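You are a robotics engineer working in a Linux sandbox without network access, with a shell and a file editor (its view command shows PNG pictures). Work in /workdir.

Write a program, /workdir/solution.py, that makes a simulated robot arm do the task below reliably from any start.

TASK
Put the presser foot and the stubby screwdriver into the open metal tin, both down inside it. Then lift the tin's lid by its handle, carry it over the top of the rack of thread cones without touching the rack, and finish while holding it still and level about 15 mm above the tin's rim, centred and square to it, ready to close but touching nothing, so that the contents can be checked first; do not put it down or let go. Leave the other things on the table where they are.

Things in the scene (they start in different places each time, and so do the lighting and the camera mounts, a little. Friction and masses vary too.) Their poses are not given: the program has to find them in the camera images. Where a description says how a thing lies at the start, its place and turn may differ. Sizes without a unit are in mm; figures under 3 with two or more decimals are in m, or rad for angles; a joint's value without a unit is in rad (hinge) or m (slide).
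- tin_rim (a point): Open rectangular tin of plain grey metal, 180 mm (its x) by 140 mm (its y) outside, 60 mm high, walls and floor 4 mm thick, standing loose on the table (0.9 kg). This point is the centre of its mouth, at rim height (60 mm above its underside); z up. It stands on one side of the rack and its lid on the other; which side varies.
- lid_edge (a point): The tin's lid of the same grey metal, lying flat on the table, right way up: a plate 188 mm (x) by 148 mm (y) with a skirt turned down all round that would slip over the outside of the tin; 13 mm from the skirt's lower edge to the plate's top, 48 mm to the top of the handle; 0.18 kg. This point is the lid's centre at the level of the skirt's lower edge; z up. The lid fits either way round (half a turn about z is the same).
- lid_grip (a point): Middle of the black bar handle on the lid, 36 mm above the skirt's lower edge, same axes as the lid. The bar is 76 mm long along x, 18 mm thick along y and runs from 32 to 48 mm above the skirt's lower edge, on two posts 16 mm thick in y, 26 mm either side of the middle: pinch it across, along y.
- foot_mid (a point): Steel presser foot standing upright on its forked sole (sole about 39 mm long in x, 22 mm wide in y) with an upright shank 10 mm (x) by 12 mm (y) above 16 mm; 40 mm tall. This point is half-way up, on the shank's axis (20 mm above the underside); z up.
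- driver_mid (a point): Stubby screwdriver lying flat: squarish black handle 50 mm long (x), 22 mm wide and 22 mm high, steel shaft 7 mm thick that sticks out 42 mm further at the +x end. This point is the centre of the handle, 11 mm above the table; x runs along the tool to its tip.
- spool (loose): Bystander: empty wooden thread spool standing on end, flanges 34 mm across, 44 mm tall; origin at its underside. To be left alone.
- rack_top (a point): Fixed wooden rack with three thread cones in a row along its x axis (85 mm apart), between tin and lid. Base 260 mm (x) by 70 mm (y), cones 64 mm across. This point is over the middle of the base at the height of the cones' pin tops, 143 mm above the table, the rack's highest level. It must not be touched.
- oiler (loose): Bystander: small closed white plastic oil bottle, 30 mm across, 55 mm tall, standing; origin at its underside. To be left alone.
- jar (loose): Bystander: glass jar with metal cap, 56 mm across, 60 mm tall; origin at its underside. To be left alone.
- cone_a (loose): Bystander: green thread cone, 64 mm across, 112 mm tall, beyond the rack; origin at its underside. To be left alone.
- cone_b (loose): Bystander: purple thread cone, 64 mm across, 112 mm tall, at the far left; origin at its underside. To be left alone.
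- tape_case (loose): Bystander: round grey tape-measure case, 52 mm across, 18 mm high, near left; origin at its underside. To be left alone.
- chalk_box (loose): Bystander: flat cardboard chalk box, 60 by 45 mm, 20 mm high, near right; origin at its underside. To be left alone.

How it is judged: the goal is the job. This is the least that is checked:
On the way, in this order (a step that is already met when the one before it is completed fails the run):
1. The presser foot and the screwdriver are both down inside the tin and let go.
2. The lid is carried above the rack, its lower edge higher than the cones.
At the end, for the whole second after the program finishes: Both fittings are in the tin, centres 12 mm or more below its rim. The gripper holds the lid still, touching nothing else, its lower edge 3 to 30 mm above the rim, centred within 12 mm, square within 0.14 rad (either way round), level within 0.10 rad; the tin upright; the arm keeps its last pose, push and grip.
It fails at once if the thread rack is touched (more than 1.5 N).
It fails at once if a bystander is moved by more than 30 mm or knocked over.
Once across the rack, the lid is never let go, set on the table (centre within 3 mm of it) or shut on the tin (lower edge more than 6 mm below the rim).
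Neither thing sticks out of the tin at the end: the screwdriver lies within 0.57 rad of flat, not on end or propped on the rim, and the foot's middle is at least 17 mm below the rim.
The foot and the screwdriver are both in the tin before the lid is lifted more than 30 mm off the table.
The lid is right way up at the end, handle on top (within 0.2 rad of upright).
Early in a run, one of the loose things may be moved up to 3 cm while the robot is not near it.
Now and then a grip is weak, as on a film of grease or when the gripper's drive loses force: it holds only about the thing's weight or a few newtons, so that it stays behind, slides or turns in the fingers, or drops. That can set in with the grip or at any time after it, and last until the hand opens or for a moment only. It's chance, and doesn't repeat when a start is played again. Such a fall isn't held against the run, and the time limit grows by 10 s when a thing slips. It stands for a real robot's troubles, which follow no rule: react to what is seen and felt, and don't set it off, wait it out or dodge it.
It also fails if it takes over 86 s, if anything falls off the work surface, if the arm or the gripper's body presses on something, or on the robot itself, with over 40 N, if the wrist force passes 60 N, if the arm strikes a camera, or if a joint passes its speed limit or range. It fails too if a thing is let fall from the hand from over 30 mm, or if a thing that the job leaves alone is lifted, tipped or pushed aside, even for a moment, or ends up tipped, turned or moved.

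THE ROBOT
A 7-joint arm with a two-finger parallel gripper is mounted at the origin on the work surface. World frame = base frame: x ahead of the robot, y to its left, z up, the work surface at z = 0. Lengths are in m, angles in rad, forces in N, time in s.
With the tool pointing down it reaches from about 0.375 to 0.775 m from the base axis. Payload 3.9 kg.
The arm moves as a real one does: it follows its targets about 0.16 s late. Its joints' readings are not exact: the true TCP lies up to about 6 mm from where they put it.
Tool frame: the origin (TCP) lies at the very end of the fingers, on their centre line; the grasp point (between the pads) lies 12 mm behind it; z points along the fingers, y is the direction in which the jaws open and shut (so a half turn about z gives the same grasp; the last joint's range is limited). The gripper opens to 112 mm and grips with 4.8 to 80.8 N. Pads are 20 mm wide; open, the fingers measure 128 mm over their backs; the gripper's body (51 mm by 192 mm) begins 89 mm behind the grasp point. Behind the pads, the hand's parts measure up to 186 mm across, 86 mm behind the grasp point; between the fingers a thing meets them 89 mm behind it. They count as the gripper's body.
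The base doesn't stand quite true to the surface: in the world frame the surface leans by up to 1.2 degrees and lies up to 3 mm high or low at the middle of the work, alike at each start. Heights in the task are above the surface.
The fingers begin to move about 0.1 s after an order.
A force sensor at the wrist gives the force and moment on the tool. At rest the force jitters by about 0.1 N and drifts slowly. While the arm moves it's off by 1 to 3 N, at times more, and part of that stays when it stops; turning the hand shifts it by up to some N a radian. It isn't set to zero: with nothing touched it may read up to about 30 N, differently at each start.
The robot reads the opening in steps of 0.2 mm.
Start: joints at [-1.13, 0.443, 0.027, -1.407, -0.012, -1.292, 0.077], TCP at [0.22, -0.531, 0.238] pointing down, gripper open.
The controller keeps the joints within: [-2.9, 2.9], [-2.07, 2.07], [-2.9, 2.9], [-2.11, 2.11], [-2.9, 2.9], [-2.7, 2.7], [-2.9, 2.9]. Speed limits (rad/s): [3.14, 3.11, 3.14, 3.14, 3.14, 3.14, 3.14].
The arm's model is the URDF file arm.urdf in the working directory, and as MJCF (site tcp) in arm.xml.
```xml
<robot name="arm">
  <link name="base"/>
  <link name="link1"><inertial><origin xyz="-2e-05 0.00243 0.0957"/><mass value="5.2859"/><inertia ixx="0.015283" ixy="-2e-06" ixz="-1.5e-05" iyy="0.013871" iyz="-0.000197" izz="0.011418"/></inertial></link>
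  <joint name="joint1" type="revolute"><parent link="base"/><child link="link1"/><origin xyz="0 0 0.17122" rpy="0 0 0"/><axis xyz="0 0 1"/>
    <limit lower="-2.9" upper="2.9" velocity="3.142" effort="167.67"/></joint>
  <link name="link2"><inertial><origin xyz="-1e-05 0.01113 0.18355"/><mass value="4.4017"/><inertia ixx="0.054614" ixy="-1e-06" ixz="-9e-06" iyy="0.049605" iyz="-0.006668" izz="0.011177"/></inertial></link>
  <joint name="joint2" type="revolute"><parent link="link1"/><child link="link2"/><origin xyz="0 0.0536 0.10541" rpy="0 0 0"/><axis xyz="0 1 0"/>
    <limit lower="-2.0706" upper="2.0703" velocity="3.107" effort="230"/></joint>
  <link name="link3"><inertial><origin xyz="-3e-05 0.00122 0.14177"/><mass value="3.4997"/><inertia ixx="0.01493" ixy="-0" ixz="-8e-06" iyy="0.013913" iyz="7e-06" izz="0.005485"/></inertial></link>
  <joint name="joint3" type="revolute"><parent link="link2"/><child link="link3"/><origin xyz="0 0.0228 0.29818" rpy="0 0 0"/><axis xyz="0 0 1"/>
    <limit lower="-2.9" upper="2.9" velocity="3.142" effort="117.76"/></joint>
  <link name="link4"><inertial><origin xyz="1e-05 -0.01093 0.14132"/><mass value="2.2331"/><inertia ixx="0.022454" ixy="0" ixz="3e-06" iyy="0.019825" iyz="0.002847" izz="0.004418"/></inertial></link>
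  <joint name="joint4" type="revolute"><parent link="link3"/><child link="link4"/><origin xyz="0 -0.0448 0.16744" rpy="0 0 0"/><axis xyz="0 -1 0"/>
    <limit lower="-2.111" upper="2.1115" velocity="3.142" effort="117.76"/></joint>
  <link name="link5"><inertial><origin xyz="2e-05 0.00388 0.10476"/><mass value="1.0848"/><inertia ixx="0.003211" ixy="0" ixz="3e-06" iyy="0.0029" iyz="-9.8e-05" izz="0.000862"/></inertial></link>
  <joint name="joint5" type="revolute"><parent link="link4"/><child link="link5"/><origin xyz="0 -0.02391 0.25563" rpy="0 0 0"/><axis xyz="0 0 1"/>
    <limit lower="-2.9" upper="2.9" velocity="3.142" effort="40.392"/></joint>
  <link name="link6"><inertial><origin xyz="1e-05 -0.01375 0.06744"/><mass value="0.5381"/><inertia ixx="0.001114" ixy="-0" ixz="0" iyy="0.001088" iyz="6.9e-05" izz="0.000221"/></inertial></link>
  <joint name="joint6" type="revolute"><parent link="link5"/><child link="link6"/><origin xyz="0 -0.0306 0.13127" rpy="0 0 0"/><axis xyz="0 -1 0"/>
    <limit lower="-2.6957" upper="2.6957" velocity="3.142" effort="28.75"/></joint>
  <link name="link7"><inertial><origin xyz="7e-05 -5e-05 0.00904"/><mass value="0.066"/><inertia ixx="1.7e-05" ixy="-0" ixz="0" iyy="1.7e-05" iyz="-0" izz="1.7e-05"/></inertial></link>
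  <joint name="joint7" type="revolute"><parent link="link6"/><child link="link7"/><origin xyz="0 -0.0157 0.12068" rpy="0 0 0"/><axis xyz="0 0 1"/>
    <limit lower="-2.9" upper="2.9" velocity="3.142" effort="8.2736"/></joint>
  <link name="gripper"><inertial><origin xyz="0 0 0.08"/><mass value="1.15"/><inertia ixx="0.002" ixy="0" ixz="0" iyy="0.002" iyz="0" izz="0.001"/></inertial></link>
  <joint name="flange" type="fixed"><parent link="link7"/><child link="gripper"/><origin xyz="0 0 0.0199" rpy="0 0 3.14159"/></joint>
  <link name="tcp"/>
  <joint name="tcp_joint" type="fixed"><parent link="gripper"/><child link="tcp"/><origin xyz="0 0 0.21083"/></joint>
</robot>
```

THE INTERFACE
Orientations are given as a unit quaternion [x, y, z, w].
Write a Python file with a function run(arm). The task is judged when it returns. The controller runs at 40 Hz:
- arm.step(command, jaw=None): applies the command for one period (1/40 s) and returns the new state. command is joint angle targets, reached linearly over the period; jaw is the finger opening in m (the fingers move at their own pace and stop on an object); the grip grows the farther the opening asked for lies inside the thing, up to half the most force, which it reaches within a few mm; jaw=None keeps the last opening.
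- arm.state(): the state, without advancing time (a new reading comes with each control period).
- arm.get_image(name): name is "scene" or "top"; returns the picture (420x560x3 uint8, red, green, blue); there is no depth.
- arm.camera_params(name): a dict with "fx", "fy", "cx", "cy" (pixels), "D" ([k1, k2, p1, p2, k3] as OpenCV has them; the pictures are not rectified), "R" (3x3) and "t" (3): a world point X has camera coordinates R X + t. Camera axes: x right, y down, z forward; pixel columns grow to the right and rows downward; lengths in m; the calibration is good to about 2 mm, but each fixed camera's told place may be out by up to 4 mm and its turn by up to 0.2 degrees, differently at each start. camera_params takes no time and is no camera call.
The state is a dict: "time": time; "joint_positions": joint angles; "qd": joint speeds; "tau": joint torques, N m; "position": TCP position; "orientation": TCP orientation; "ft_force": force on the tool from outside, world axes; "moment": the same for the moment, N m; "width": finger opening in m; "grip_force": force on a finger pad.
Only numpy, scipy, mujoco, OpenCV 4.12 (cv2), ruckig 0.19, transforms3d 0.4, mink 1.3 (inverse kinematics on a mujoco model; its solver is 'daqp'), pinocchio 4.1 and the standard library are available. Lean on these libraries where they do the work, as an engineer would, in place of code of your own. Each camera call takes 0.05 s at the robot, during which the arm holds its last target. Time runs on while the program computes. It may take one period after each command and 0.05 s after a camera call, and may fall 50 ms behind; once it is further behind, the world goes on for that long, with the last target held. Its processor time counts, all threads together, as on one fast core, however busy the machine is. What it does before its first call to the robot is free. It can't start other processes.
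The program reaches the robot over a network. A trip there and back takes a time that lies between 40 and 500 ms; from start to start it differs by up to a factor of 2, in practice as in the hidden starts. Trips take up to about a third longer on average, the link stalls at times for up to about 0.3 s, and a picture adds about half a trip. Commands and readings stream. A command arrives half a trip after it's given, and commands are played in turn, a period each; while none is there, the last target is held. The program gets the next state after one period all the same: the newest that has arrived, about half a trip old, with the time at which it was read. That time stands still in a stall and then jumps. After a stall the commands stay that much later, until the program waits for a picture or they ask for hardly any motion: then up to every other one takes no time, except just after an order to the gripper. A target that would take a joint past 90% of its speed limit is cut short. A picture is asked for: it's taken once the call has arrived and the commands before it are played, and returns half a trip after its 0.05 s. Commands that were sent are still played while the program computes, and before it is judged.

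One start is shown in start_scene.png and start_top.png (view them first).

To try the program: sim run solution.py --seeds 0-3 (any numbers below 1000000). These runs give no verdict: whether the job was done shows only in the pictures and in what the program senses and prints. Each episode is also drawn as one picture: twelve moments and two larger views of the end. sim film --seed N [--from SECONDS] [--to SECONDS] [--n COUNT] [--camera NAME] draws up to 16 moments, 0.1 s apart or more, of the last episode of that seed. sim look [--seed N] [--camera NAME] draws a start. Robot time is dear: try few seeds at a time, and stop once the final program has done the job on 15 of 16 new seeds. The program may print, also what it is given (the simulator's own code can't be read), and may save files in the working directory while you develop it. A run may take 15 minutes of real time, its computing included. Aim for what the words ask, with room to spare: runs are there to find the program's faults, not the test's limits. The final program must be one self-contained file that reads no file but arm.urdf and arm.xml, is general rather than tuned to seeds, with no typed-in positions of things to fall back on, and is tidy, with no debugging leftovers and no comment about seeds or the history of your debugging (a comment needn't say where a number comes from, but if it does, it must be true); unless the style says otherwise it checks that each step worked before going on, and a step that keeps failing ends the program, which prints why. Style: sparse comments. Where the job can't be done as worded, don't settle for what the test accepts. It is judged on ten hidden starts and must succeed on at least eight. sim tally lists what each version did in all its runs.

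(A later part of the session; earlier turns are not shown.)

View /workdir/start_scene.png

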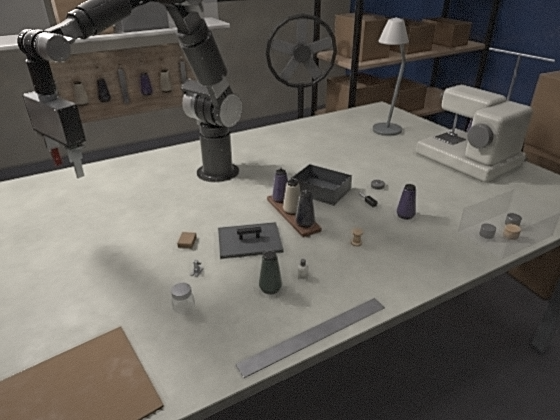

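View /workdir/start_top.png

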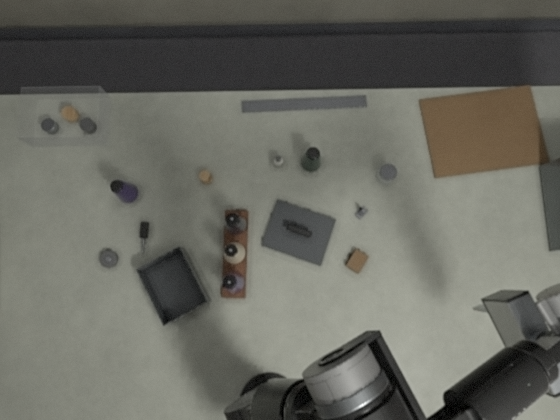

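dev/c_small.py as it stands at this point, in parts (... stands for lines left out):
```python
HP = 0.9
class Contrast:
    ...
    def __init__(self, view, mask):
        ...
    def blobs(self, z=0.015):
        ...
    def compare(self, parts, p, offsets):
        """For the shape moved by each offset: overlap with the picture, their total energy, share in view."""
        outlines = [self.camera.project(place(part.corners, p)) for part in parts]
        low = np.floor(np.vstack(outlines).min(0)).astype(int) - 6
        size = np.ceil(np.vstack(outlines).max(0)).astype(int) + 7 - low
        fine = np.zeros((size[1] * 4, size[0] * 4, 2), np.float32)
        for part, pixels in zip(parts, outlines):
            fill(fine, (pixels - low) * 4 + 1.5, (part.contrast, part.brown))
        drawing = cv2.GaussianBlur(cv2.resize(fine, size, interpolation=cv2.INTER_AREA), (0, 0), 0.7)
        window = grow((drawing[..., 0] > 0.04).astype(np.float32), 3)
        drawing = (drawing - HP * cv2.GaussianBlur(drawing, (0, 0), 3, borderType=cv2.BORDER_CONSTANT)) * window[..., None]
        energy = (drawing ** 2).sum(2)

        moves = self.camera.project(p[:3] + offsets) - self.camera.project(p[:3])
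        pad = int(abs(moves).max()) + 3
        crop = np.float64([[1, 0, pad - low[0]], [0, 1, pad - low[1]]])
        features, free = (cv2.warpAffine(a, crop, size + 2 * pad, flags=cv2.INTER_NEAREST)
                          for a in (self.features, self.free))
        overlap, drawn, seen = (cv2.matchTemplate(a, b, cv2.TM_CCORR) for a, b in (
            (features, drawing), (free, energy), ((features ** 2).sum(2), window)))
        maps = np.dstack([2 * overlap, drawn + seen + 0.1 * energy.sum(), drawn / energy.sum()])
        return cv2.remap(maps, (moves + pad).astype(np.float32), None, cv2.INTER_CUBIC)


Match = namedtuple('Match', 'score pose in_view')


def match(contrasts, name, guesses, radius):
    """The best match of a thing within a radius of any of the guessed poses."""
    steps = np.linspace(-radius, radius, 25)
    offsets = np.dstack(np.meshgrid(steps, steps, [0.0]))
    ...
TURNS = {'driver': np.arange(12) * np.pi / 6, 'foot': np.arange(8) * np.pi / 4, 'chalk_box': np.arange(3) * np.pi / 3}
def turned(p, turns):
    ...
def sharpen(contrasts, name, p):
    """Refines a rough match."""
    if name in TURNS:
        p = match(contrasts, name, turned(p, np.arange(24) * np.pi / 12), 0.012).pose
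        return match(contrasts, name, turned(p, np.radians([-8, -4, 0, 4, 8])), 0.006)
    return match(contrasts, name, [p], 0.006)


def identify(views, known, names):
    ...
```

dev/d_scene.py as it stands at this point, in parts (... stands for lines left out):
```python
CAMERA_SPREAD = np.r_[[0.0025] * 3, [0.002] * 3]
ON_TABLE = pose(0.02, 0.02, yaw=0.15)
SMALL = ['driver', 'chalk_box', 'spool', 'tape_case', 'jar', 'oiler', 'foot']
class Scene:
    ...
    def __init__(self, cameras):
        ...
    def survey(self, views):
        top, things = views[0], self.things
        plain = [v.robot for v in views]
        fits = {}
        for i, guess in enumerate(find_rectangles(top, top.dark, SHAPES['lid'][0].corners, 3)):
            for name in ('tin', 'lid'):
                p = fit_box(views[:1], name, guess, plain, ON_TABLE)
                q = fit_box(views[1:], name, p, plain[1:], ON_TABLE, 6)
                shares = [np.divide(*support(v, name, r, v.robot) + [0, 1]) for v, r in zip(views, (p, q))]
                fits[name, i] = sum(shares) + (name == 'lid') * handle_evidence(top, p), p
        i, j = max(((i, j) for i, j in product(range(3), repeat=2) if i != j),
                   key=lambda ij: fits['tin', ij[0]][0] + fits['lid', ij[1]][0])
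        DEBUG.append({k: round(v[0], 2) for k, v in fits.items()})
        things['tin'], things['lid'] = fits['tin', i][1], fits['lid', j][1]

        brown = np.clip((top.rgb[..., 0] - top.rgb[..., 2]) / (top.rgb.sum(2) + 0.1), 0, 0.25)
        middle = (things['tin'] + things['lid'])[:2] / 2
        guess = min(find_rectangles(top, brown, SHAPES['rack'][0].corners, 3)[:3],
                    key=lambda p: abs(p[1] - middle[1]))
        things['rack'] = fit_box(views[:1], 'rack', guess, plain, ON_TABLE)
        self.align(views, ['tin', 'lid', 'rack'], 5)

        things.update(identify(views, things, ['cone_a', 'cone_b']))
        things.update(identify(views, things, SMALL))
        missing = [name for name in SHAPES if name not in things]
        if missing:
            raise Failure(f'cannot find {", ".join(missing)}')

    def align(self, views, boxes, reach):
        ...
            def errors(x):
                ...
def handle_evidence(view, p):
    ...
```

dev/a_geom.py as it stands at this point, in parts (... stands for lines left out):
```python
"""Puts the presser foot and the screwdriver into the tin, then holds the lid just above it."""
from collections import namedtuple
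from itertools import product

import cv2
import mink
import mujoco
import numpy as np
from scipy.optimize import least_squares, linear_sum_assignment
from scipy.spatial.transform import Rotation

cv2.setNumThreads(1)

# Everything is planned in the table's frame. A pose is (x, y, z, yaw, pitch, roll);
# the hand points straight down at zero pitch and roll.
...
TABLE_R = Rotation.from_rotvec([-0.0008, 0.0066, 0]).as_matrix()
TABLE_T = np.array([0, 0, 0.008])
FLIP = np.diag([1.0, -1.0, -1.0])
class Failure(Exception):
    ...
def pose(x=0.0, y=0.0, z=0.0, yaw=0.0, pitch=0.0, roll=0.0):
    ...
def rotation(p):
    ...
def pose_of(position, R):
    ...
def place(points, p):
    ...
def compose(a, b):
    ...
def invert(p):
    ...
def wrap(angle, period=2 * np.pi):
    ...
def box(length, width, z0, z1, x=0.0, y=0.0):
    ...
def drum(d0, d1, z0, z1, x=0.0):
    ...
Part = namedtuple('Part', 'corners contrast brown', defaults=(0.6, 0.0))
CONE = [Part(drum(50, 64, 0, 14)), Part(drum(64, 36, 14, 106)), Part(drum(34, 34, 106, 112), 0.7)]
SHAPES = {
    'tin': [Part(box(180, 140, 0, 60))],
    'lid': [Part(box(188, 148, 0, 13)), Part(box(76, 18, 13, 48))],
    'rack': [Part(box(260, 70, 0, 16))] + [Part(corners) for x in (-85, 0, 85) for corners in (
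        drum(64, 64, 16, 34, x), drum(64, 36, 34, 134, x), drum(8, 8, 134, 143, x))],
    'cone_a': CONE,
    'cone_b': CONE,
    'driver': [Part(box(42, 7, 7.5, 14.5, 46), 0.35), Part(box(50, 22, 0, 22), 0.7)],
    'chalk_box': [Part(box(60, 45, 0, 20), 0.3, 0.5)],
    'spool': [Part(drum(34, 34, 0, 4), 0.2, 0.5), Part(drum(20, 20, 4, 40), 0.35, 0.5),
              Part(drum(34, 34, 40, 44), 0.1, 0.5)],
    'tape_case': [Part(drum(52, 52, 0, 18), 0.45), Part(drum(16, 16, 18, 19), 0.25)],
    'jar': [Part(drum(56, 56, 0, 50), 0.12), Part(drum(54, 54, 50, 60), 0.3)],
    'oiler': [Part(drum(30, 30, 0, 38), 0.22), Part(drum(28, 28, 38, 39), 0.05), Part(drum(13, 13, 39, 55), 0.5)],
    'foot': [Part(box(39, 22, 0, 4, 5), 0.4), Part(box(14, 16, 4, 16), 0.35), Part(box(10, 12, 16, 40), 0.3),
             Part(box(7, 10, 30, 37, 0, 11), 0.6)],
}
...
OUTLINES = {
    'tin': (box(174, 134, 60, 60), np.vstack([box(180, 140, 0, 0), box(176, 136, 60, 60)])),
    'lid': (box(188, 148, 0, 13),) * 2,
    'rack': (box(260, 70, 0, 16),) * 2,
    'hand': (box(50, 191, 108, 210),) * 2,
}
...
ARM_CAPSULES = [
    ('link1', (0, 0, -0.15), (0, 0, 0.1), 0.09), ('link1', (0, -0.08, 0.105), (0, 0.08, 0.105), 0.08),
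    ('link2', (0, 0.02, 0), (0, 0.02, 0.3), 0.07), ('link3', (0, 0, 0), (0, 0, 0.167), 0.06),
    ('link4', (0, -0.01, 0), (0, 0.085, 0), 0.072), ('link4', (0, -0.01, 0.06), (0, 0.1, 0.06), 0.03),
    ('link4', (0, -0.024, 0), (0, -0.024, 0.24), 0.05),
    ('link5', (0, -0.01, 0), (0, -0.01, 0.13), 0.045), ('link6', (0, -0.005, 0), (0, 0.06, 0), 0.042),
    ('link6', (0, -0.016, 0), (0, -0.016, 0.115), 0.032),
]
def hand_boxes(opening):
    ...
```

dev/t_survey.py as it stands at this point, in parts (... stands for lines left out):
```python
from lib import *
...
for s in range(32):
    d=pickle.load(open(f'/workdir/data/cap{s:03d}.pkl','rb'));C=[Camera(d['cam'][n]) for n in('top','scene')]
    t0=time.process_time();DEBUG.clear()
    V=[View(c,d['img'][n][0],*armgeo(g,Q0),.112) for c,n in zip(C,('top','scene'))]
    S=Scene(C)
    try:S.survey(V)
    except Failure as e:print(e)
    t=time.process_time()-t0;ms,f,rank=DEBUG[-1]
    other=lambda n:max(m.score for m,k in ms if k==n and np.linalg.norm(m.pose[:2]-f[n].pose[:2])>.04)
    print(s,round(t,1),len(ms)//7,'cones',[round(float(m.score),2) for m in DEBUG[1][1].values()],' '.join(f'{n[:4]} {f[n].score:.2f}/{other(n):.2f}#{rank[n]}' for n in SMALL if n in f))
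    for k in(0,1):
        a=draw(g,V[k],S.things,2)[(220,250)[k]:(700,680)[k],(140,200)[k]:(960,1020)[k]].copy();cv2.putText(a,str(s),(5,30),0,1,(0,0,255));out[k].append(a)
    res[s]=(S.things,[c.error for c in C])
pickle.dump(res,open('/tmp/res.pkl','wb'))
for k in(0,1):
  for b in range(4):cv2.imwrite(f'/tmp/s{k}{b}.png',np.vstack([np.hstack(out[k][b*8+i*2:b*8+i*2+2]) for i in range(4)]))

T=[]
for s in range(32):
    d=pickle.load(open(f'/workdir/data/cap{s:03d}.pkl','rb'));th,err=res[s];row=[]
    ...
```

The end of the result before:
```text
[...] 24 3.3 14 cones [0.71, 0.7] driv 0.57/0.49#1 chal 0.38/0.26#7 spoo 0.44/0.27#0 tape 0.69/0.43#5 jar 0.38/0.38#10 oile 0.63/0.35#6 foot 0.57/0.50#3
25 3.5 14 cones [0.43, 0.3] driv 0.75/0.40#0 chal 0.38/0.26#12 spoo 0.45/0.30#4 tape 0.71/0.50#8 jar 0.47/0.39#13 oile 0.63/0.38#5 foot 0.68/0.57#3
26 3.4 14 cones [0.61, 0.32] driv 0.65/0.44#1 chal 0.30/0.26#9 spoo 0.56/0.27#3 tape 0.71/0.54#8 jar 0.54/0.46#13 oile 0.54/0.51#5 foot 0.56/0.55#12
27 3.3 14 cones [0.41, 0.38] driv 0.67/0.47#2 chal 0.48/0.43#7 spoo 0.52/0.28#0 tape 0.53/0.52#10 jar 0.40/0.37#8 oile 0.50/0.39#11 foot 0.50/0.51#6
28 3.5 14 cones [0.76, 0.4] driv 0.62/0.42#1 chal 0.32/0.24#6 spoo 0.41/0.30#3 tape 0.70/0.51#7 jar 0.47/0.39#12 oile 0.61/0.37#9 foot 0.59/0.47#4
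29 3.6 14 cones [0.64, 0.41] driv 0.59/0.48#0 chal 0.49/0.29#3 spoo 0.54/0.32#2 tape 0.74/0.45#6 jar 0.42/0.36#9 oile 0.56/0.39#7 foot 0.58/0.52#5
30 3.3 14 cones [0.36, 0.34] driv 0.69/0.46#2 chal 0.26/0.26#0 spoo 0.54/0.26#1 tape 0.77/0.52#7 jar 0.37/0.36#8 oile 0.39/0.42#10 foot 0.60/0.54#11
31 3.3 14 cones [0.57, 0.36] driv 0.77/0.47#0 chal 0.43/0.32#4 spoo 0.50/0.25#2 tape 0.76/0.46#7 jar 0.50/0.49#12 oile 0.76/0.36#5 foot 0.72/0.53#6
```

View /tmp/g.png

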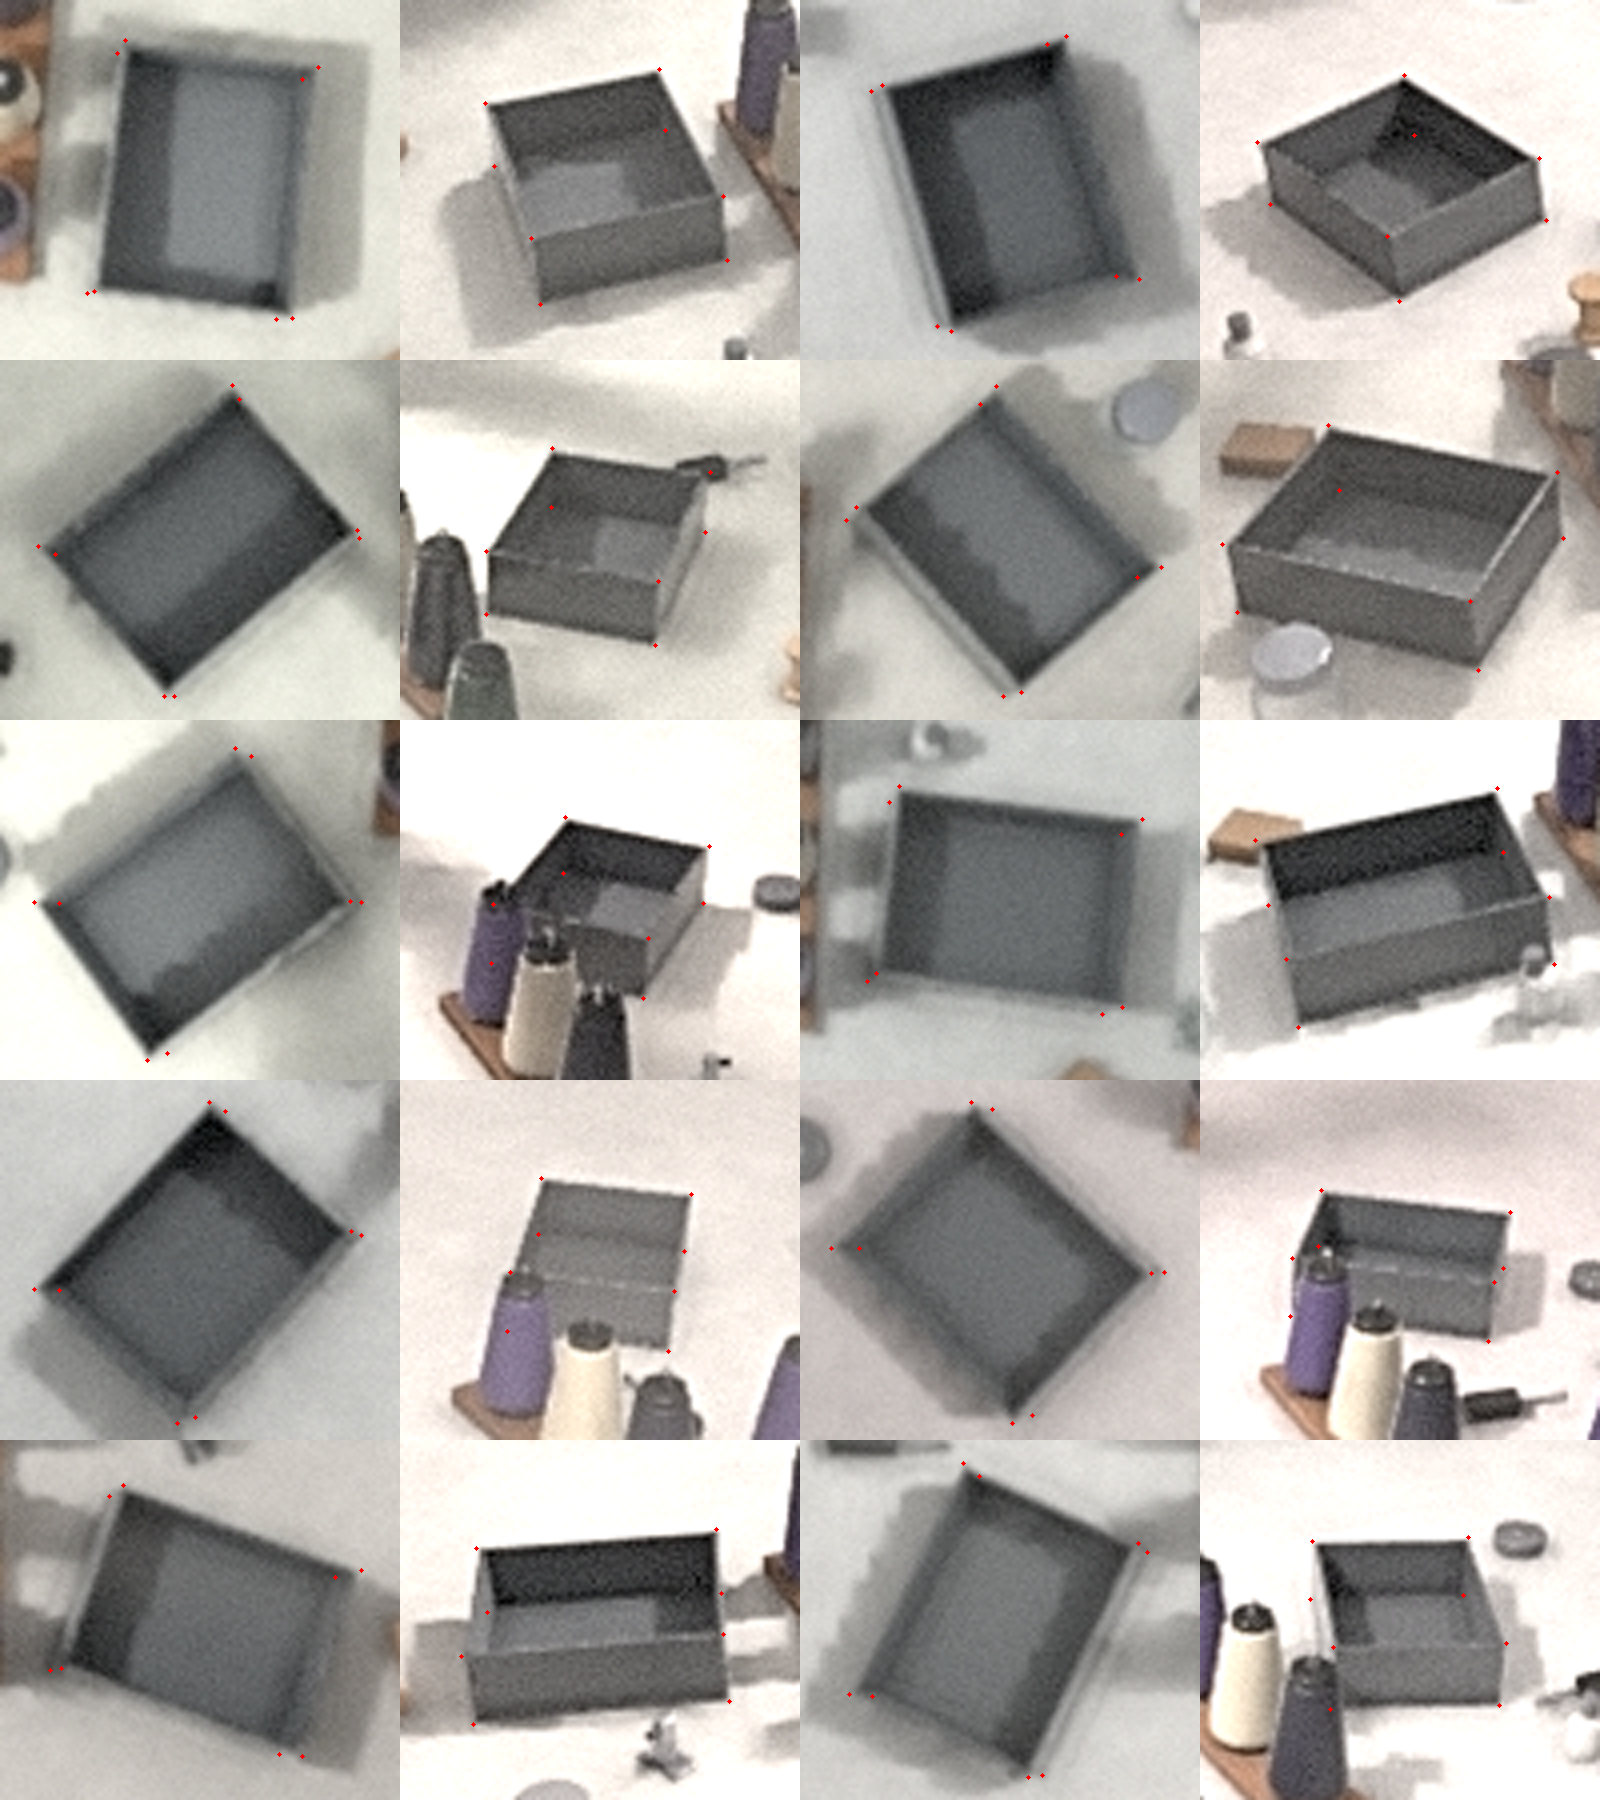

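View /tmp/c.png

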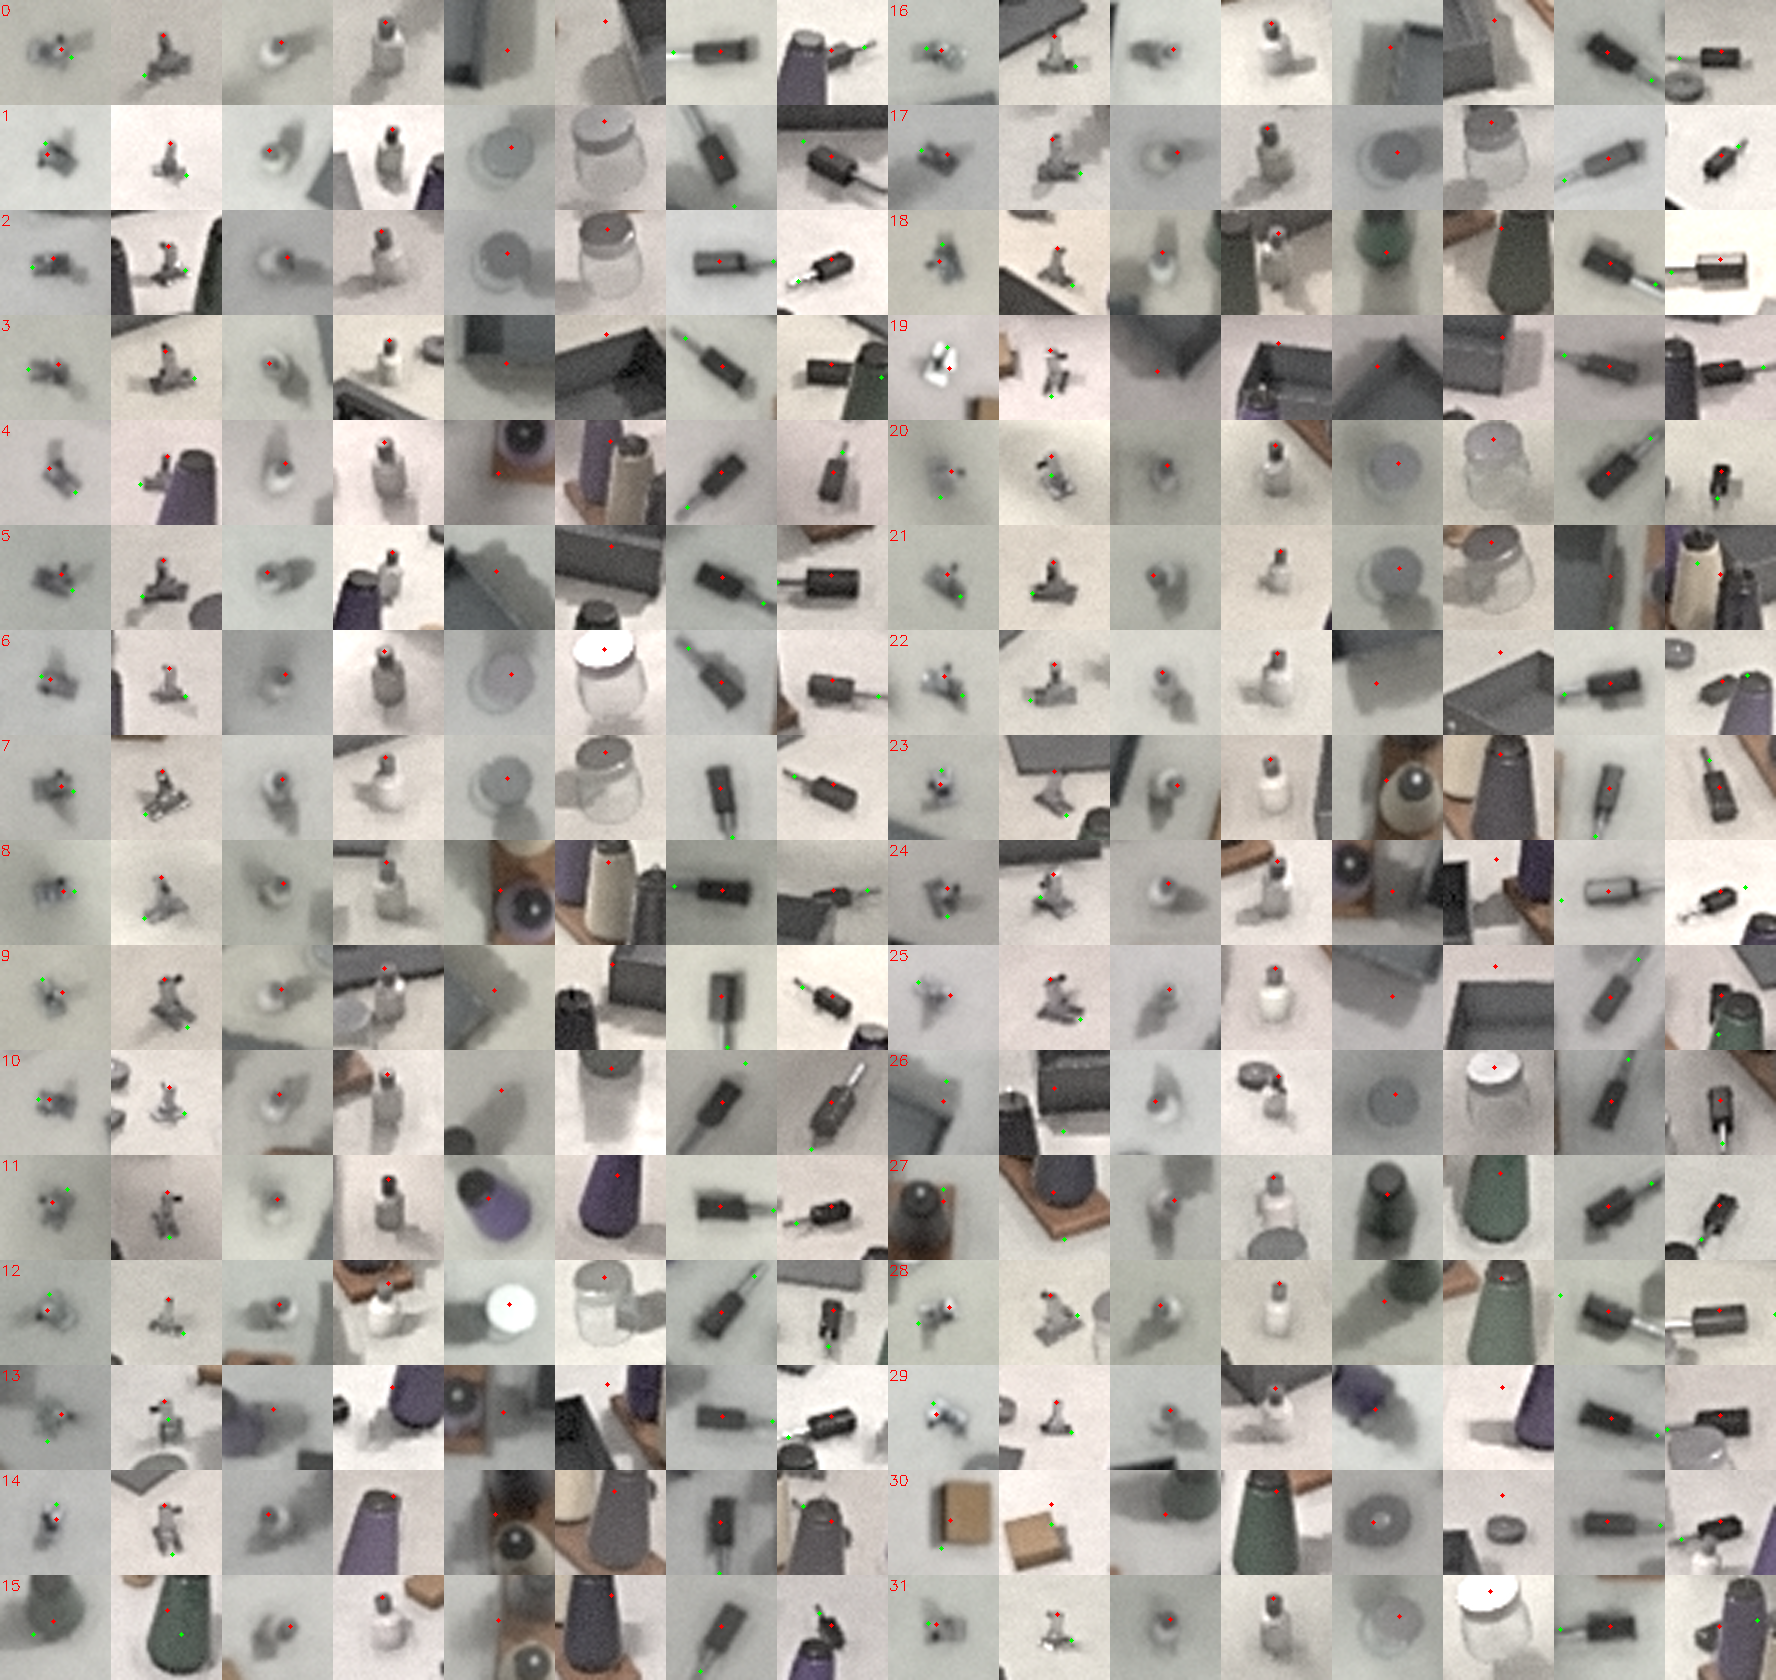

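```bash
cd /workdir/dev; cat > c_small.py <<'E'


# ---- Small things are found by matching drawings of them ----

def soften(image, sigma):
    return cv2.GaussianBlur(image, (0, 0), sigma, borderType=cv2.BORDER_CONSTANT)


class Contrast:
    """How the pixels outside a mask stand out from the surface around them, soft shadows filtered out."""

    def __init__(self, view, mask):
        self.camera = view.camera
        free = (mask == 0).astype(np.float32)
        rgb, clear = (cv2.resize(a, None, fx=0.5, fy=0.5, interpolation=cv2.INTER_AREA) for a in (view.rgb, free))
        clear = (clear[..., None] > 0.9).astype(np.float32)
        spread = soften(np.dstack([rgb * clear, clear]), 7) + 1e-6
        filled = np.where(clear, rgb, spread[..., :3] / spread[..., 3:])
        surface = cv2.medianBlur(np.clip(filled * 170 + 0.5, 8, 255).astype(np.uint8), 21)
        red, green, blue = cv2.split(view.rgb / cv2.resize(surface.astype(np.float32) / 170, free.shape[::-1]))
        grey = (red + green + blue) / 3
        share = 0.9 / (soften(free, 3) + 1e-3)
        self.layers = [(f - share * soften(f * free, 3)) * free
                       for f in (abs(np.minimum(grey, 1.4) - 1), (red - blue) / (grey + 0.2))]
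        self.layers += [free, self.layers[0] ** 2 + self.layers[1] ** 2]

    def compare(self, parts, p, offsets):
        """For the shape moved by each offset: overlap with the picture, their total energy, share in view."""
        outlines = [self.camera.project(place(part.corners, p)) for part in parts]
        low = np.floor(np.vstack(outlines).min(0)).astype(int) - 4
        size = np.ceil(np.vstack(outlines).max(0)).astype(int) + 5 - low
        fine = np.zeros((size[1] * 4, size[0] * 4, 2), np.float32)
        for part, pixels in zip(parts, outlines):
            fill(fine, (pixels - low) * 4 + 1.5, (part.contrast, part.brown))
        drawing = soften(cv2.resize(fine, size, interpolation=cv2.INTER_AREA), 0.6 if self.camera.oblique else 0.9)
        window = grow((drawing[..., 0] > 0.04).astype(np.float32), 3)
        drawing = (drawing - 0.9 * soften(drawing, 3)) * window[..., None]
        energy = (drawing ** 2).sum(2)

        moves = self.camera.project(p[:3] + offsets) - self.camera.project(p[:3])
        pad = np.abs(moves).max((0, 1)).astype(int) + 3
        crop, middle = size + 2 * pad, low + (size - 1) / 2
        grey, brown, drawn, seen = (
            cv2.matchTemplate(cv2.getRectSubPix(layer, crop, middle), kernel, cv2.TM_CCORR) if kernel.any() else 0
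            for layer, kernel in zip(self.layers, (*cv2.split(drawing), energy, window)))
        whole = energy.sum()
        maps = np.dstack([2 * (grey + brown), seen + 0.7 * drawn + 0.3 * whole, drawn / whole])
        return cv2.remap(maps, (moves + pad).astype(np.float32), None, cv2.INTER_CUBIC)


Match = namedtuple('Match', 'score pose in_view')


def match(contrasts, name, guesses, radius, room=None):
    """The best match of a thing within a radius of any of the guessed poses, where there is room for it."""
    steps = np.linspace(-radius, radius, 41 if radius > 0.02 else 17)
    offsets = np.dstack(np.meshgrid(steps, steps, [0.0]))
    best = Match(-1.0, guesses[0], 0.0)
    for guess in guesses:
        maps = np.array([c.compare(SHAPES[name], guess, offsets) for c in contrasts])
        score = maps[..., 0].sum(0) / maps[..., 1].sum(0)
        if room:
            score *= room(guess[:3] + offsets) > HALF_WIDTH[name]
        i = np.unravel_index(score.argmax(), score.shape)
        if score[i] > best.score:
            best = Match(score[i], guess + pose(*offsets[i]), maps[:, i[0], i[1], 2].max())
    return best


HALF_WIDTH = {name: max(part.corners[:, 1].max() for part in parts) for name, parts in SHAPES.items()}
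ROUGH_TURNS = {'driver': np.radians([0, 45, 90, 135]), 'foot': np.radians([0, 60, 120]), 'chalk_box': np.radians([0, 90])}
TILES = [pose(x, y) for x in np.arange(0.3, 0.85, 0.16) for y in np.arange(-0.48, 0.5, 0.16)]


def turned(p, turns):
    return [p + pose(yaw=turn) for turn in turns]


def room_among(things):
    """A function giving the distance from points on the table to the nearest thing or the work area's edge."""
    grid = table_grid(0.002)
    reach = np.linalg.norm(grid, axis=-1)
    free = np.pad(((reach > 0.3) & (reach < 0.92))[1:-1, 1:-1], 1).astype(np.uint8)

    def cells(points):
        return (points - grid[0, 0])[..., 1::-1] / 0.002

    for name, p in things.items():
        for part in SHAPES[name]:
            fill(free, cells(place(part.corners, p)), 0)
    distance = cv2.distanceTransform(free, cv2.DIST_L2, 3) * 0.002
    return lambda points: sample(distance, cells(points))


def sharpen(contrasts, name, p, room=None):
    """Refines a rough match."""
    if name not in ROUGH_TURNS:
        return match(contrasts, name, [p], 0.012, room)
    rough = sorted((match(contrasts, name, [q], 0.012, room) for q in turned(p, np.radians(np.arange(0, 360, 20)))),
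                   key=lambda m: -m.score)
    return max((match(contrasts, name, turned(m.pose, np.radians([-8, -4, 0, 4, 8])), 0.005, room) for m in rough[:3]),
               key=lambda m: m.score)


def search(contrasts, name, room, count=2):
    """The best matches of a thing over the whole work area, in different places."""
    rough = [match(contrasts, name, turned(tile, ROUGH_TURNS.get(name, [0])), 0.08, room) for tile in TILES]
    found = []
    for m in sorted(rough, key=lambda m: -m.score):
        if len(found) < count and all(distance(m.pose, other.pose) > 0.04 for other in found):
            found.append(sharpen(contrasts, name, m.pose, room))
    return sorted(found, key=lambda m: -m.score)


def distance(a, b):
    return np.linalg.norm(a[:2] - b[:2])
E
python - <<'E'
s=open('d_scene.py').read()
a=s.index("        things.update(identify(views, things, ['cone_a'");b=s.index("    def align")
s=s[:a]+"""        for group in (['cone_a', 'cone_b'], ['driver', 'chalk_box', 'spool', 'tape_case'], ['oiler', 'foot', 'jar']):
            contrasts, room = [Contrast(v, v.cover(things)) for v in views], room_among(things)
            options = [search(contrasts, name, room, 3 if name == 'foot' else 2) for name in group]
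            chosen = max(product(*options), key=lambda matches: sum(m.score for m in matches) - sum(
                distance(a.pose, b.pose) < 0.035 for a, b in combinations(matches, 2)))
            for name, m, o in zip(group, chosen, options):
                DEBUG.append(f'{name[:4]} {m.score:.2f}/{max([k.score for k in o if k is not m]):.2f}')
                things[name] = m.pose

"""+s[b:]
s=s.replace("        DEBUG.append({k: round(v[0], 2) for k, v in fits.items()})\n","")
open('d_scene.py','w').write(s)
s=open('a_geom.py').read().replace("import product","import combinations, product").replace(", linear_sum_assignment","");open('a_geom.py','w').write(s)
s=open('t_survey.py').read()
a=s.index(";ms,f,rank");b=s.index("    for k in(0,1):")
s=s[:a]+";print(s,round(t,1),*DEBUG)\n"+s[b:]
open('t_survey.py','w').write(s)
E
OMP_NUM_THREADS=1 python -m cProfile -o /tmp/prof t_survey.py; python -c "
import pstats;pstats.Stats('/tmp/prof').sort_stats('cumtime').print_stats(28)" | cut -c1-130 | tail -32
```

View /tmp/c.png

```text
0 3.6 cone 0.74/0.62 cone 0.62/0.74 driv 0.78/0.47 chal 0.52/0.26 spoo 0.50/0.28 tape 0.68/0.49 oile 0.69/0.45 foot 0.79/0.59 jar 0.63/0.39
1 2.9 cone 0.80/0.69 cone 0.69/0.80 driv 0.75/0.52 chal 0.68/0.32 spoo 0.58/0.38 tape 0.82/0.41 oile 0.70/0.46 foot 0.79/0.56 jar 0.46/0.36
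2 3.0 cone 0.80/0.69 cone 0.69/0.80 driv 0.79/0.56 chal 0.68/0.34 spoo 0.64/0.34 tape 0.76/0.43 oile 0.68/0.39 foot 0.68/0.54 jar 0.55/0.35
3 3.3 cone 0.81/0.66 cone 0.66/0.81 driv 0.77/0.51 chal 0.61/0.29 spoo 0.41/0.38 tape 0.70/0.44 oile 0.70/0.40 foot 0.79/0.55 jar 0.46/0.39
4 3.3 cone 0.80/0.74 cone 0.74/0.80 driv 0.86/0.55 chal 0.62/0.31 spoo 0.55/0.29 tape 0.80/0.55 oile 0.68/0.39 foot 0.84/0.55 jar 0.58/0.30
5 3.1 cone 0.75/0.75 cone 0.75/0.75 driv 0.78/0.51 chal 0.65/0.28 spoo 0.55/0.39 tape 0.79/0.55 oile 0.74/0.44 foot 0.79/0.65 jar 0.56/0.34
6 3.5 cone 0.78/0.74 cone 0.74/0.78 driv 0.80/0.55 chal 0.62/0.29 spoo 0.52/0.33 tape 0.77/0.54 oile 0.60/0.43 foot 0.83/0.54 jar 0.57/0.29
7 3.4 cone 0.79/0.79 cone 0.79/0.79 driv 0.83/0.51 chal 0.65/0.29 spoo 0.56/0.26 tape 0.79/0.50 oile 0.65/0.47 foot 0.73/0.57 jar 0.57/0.42
8 2.9 cone 0.86/0.79 cone 0.79/0.86 driv 0.82/0.51 chal 0.64/0.30 spoo 0.55/0.28 tape 0.82/0.51 oile 0.76/0.36 foot 0.81/0.50 jar 0.51/0.26
9 3.2 cone 0.81/0.63 cone 0.63/0.81 driv 0.83/0.56 chal 0.58/0.27 spoo 0.51/0.38 tape 0.72/0.51 oile 0.45/0.44 foot 0.79/0.60 jar 0.36/0.34
10 3.2 cone 0.84/0.68 cone 0.68/0.84 driv 0.81/0.48 chal 0.59/0.29 spoo 0.53/0.28 tape 0.76/0.49 oile 0.66/0.44 foot 0.75/0.65 jar 0.43/0.36
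11 3.1 cone 0.84/0.82 cone 0.82/0.84 driv 0.83/0.57 chal 0.64/0.29 spoo 0.59/0.21 tape 0.79/0.40 oile 0.76/0.36 foot 0.80/0.47 jar 0.40/0.34
12 2.7 cone 0.64/0.62 cone 0.62/0.64 driv 0.81/0.52 chal 0.57/0.29 spoo 0.57/0.28 tape 0.78/0.56 oile 0.39/0.38 foot 0.73/0.55 jar 0.40/0.31
13 3.2 cone 0.79/0.78 cone 0.78/0.79 driv 0.77/0.58 chal 0.63/0.29 spoo 0.57/0.28 tape 0.73/0.53 oile 0.36/0.34 foot 0.76/0.53 jar 0.41/0.32
14 3.0 cone 0.86/0.86 cone 0.86/0.86 driv 0.76/0.52 chal 0.67/0.35 spoo 0.55/0.32 tape 0.82/0.50 oile 0.45/0.41 foot 0.68/0.46 jar 0.47/0.39
15 3.2 cone 0.78/0.75 cone 0.75/0.78 driv 0.83/0.55 chal 0.66/0.31 spoo 0.59/0.31 tape 0.83/0.50 oile 0.74/0.33 foot 0.68/0.55 jar 0.36/0.35
16 2.4 cone 0.84/0.66 cone 0.66/0.84 driv 0.84/0.52 chal 0.64/0.27 spoo 0.56/0.33 tape 0.78/0.47 oile 0.67/0.42 foot 0.80/0.68 jar 0.38/0.33
17 2.5 cone 0.81/0.60 cone 0.60/0.81 driv 0.85/0.53 chal 0.63/0.30 spoo 0.56/0.28 tape 0.77/0.50 oile 0.76/0.42 foot 0.79/0.51 jar 0.58/0.35
18 2.3 cone 0.82/0.55 cone 0.55/0.82 driv 0.70/0.55 chal 0.55/0.29 spoo 0.54/0.29 tape 0.74/0.51 oile 0.46/0.39 foot 0.84/0.50 jar 0.60/0.37
19 2.8 cone 0.77/0.72 cone 0.72/0.77 driv 0.73/0.53 chal 0.63/0.28 spoo 0.58/0.33 tape 0.84/0.51 oile 0.69/0.39 foot 0.63/0.53 jar 0.38/0.34
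20 3.4 cone 0.84/0.71 cone 0.71/0.84 driv 0.83/0.55 chal 0.57/0.27 spoo 0.63/0.30 tape 0.86/0.44 oile 0.81/0.39 foot 0.71/0.59 jar 0.61/0.35
21 3.4 cone 0.82/0.72 cone 0.72/0.82 driv 0.82/0.51 chal 0.66/0.29 spoo 0.51/0.38 tape 0.79/0.48 oile 0.75/0.41 foot 0.85/0.56 jar 0.55/0.34
22 3.4 cone 0.76/0.76 cone 0.76/0.76 driv 0.77/0.42 chal 0.60/0.30 spoo 0.46/0.27 tape 0.86/0.44 oile 0.74/0.38 foot 0.84/0.63 jar 0.57/0.47
23 3.6 cone 0.83/0.80 cone 0.80/0.83 driv 0.82/0.48 chal 0.64/0.34 spoo 0.59/0.35 tape 0.72/0.44 oile 0.65/0.41 foot 0.67/0.48 jar 0.48/0.40
24 3.5 cone 0.78/0.71 cone 0.71/0.78 driv 0.67/0.53 chal 0.48/0.26 spoo 0.47/0.27 tape 0.74/0.46 oile 0.65/0.46 foot 0.66/0.54 jar 0.55/0.35
25 3.4 cone 0.80/0.70 cone 0.70/0.80 driv 0.78/0.48 chal 0.59/0.28 spoo 0.50/0.30 tape 0.75/0.51 oile 0.66/0.37 foot 0.73/0.51 jar 0.40/0.37
26 2.7 cone 0.86/0.79 cone 0.79/0.86 driv 0.83/0.49 chal 0.62/0.28 spoo 0.61/0.28 tape 0.75/0.41 oile 0.54/0.57 foot 0.66/0.58 jar 0.57/0.36
27 3.4 cone 0.85/0.82 cone 0.82/0.85 driv 0.78/0.49 chal 0.66/0.39 spoo 0.56/0.29 tape 0.75/0.47 oile 0.53/0.53 foot 0.73/0.56 jar 0.49/0.26
28 3.1 cone 0.82/0.79 cone 0.79/0.82 driv 0.67/0.47 chal 0.59/0.25 spoo 0.49/0.32 tape 0.75/0.47 oile 0.64/0.38 foot 0.68/0.53 jar 0.40/0.38
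29 2.8 cone 0.77/0.76 cone 0.76/0.77 driv 0.73/0.53 chal 0.67/0.29 spoo 0.57/0.35 tape 0.78/0.48 oile 0.55/0.37 foot 0.64/0.56 jar 0.56/0.38
30 3.2 cone 0.76/0.66 cone 0.66/0.76 driv 0.73/0.55 chal 0.64/0.30 spoo 0.57/0.32 tape 0.81/0.50 oile 0.45/0.43 foot 0.58/0.55 jar 0.38/0.34
31 3.4 cone 0.75/0.73 cone 0.73/0.75 driv 0.82/0.53 chal 0.63/0.33 spoo 0.53/0.27 tape 0.82/0.54 oile 0.82/0.31 foot 0.77/0.47 jar 0.55/0.31

   ncalls  tottime  percall  cumtime  percall filename:lineno(function)
       32    0.095    0.003   98.917    3.091 all:426(survey)
      288    0.077    0.000   65.578    0.228 all:398(search)
    13152    1.809    0.000   65.278    0.005 all:347(match)
    42432    6.453    0.000   58.912    0.001 all:320(compare)
   212160    0.517    0.000   27.724    0.000 all:336(<genexpr>)
      608    0.008    0.000   27.129    0.045 all:388(sharpen)
   137024   22.897    0.000   22.897    0.000 {matchTemplate}
      807    0.020    0.000   14.804    0.018 {built-in method builtins.sorted}
     4256    0.020    0.000   14.779    0.003 all:392(<genexpr>)
      416    0.045    0.000   12.308    0.030 all:257(fit_box)
    18022    0.017    0.000   10.908    0.001 {built-in method builtins.max}
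      896    0.014    0.000   10.838    0.012 all:394(<genexpr>)
   309850    7.807    0.000   10.121    0.000 all:129(project)
       64    0.547    0.009    7.813    0.122 all:273(find_rectangles)
   938052    7.790    0.000    7.790    0.000 {method 'reduce' of 'numpy.ufunc' objects}
       32    0.008    0.000    6.223    0.194 all:456(align)
```

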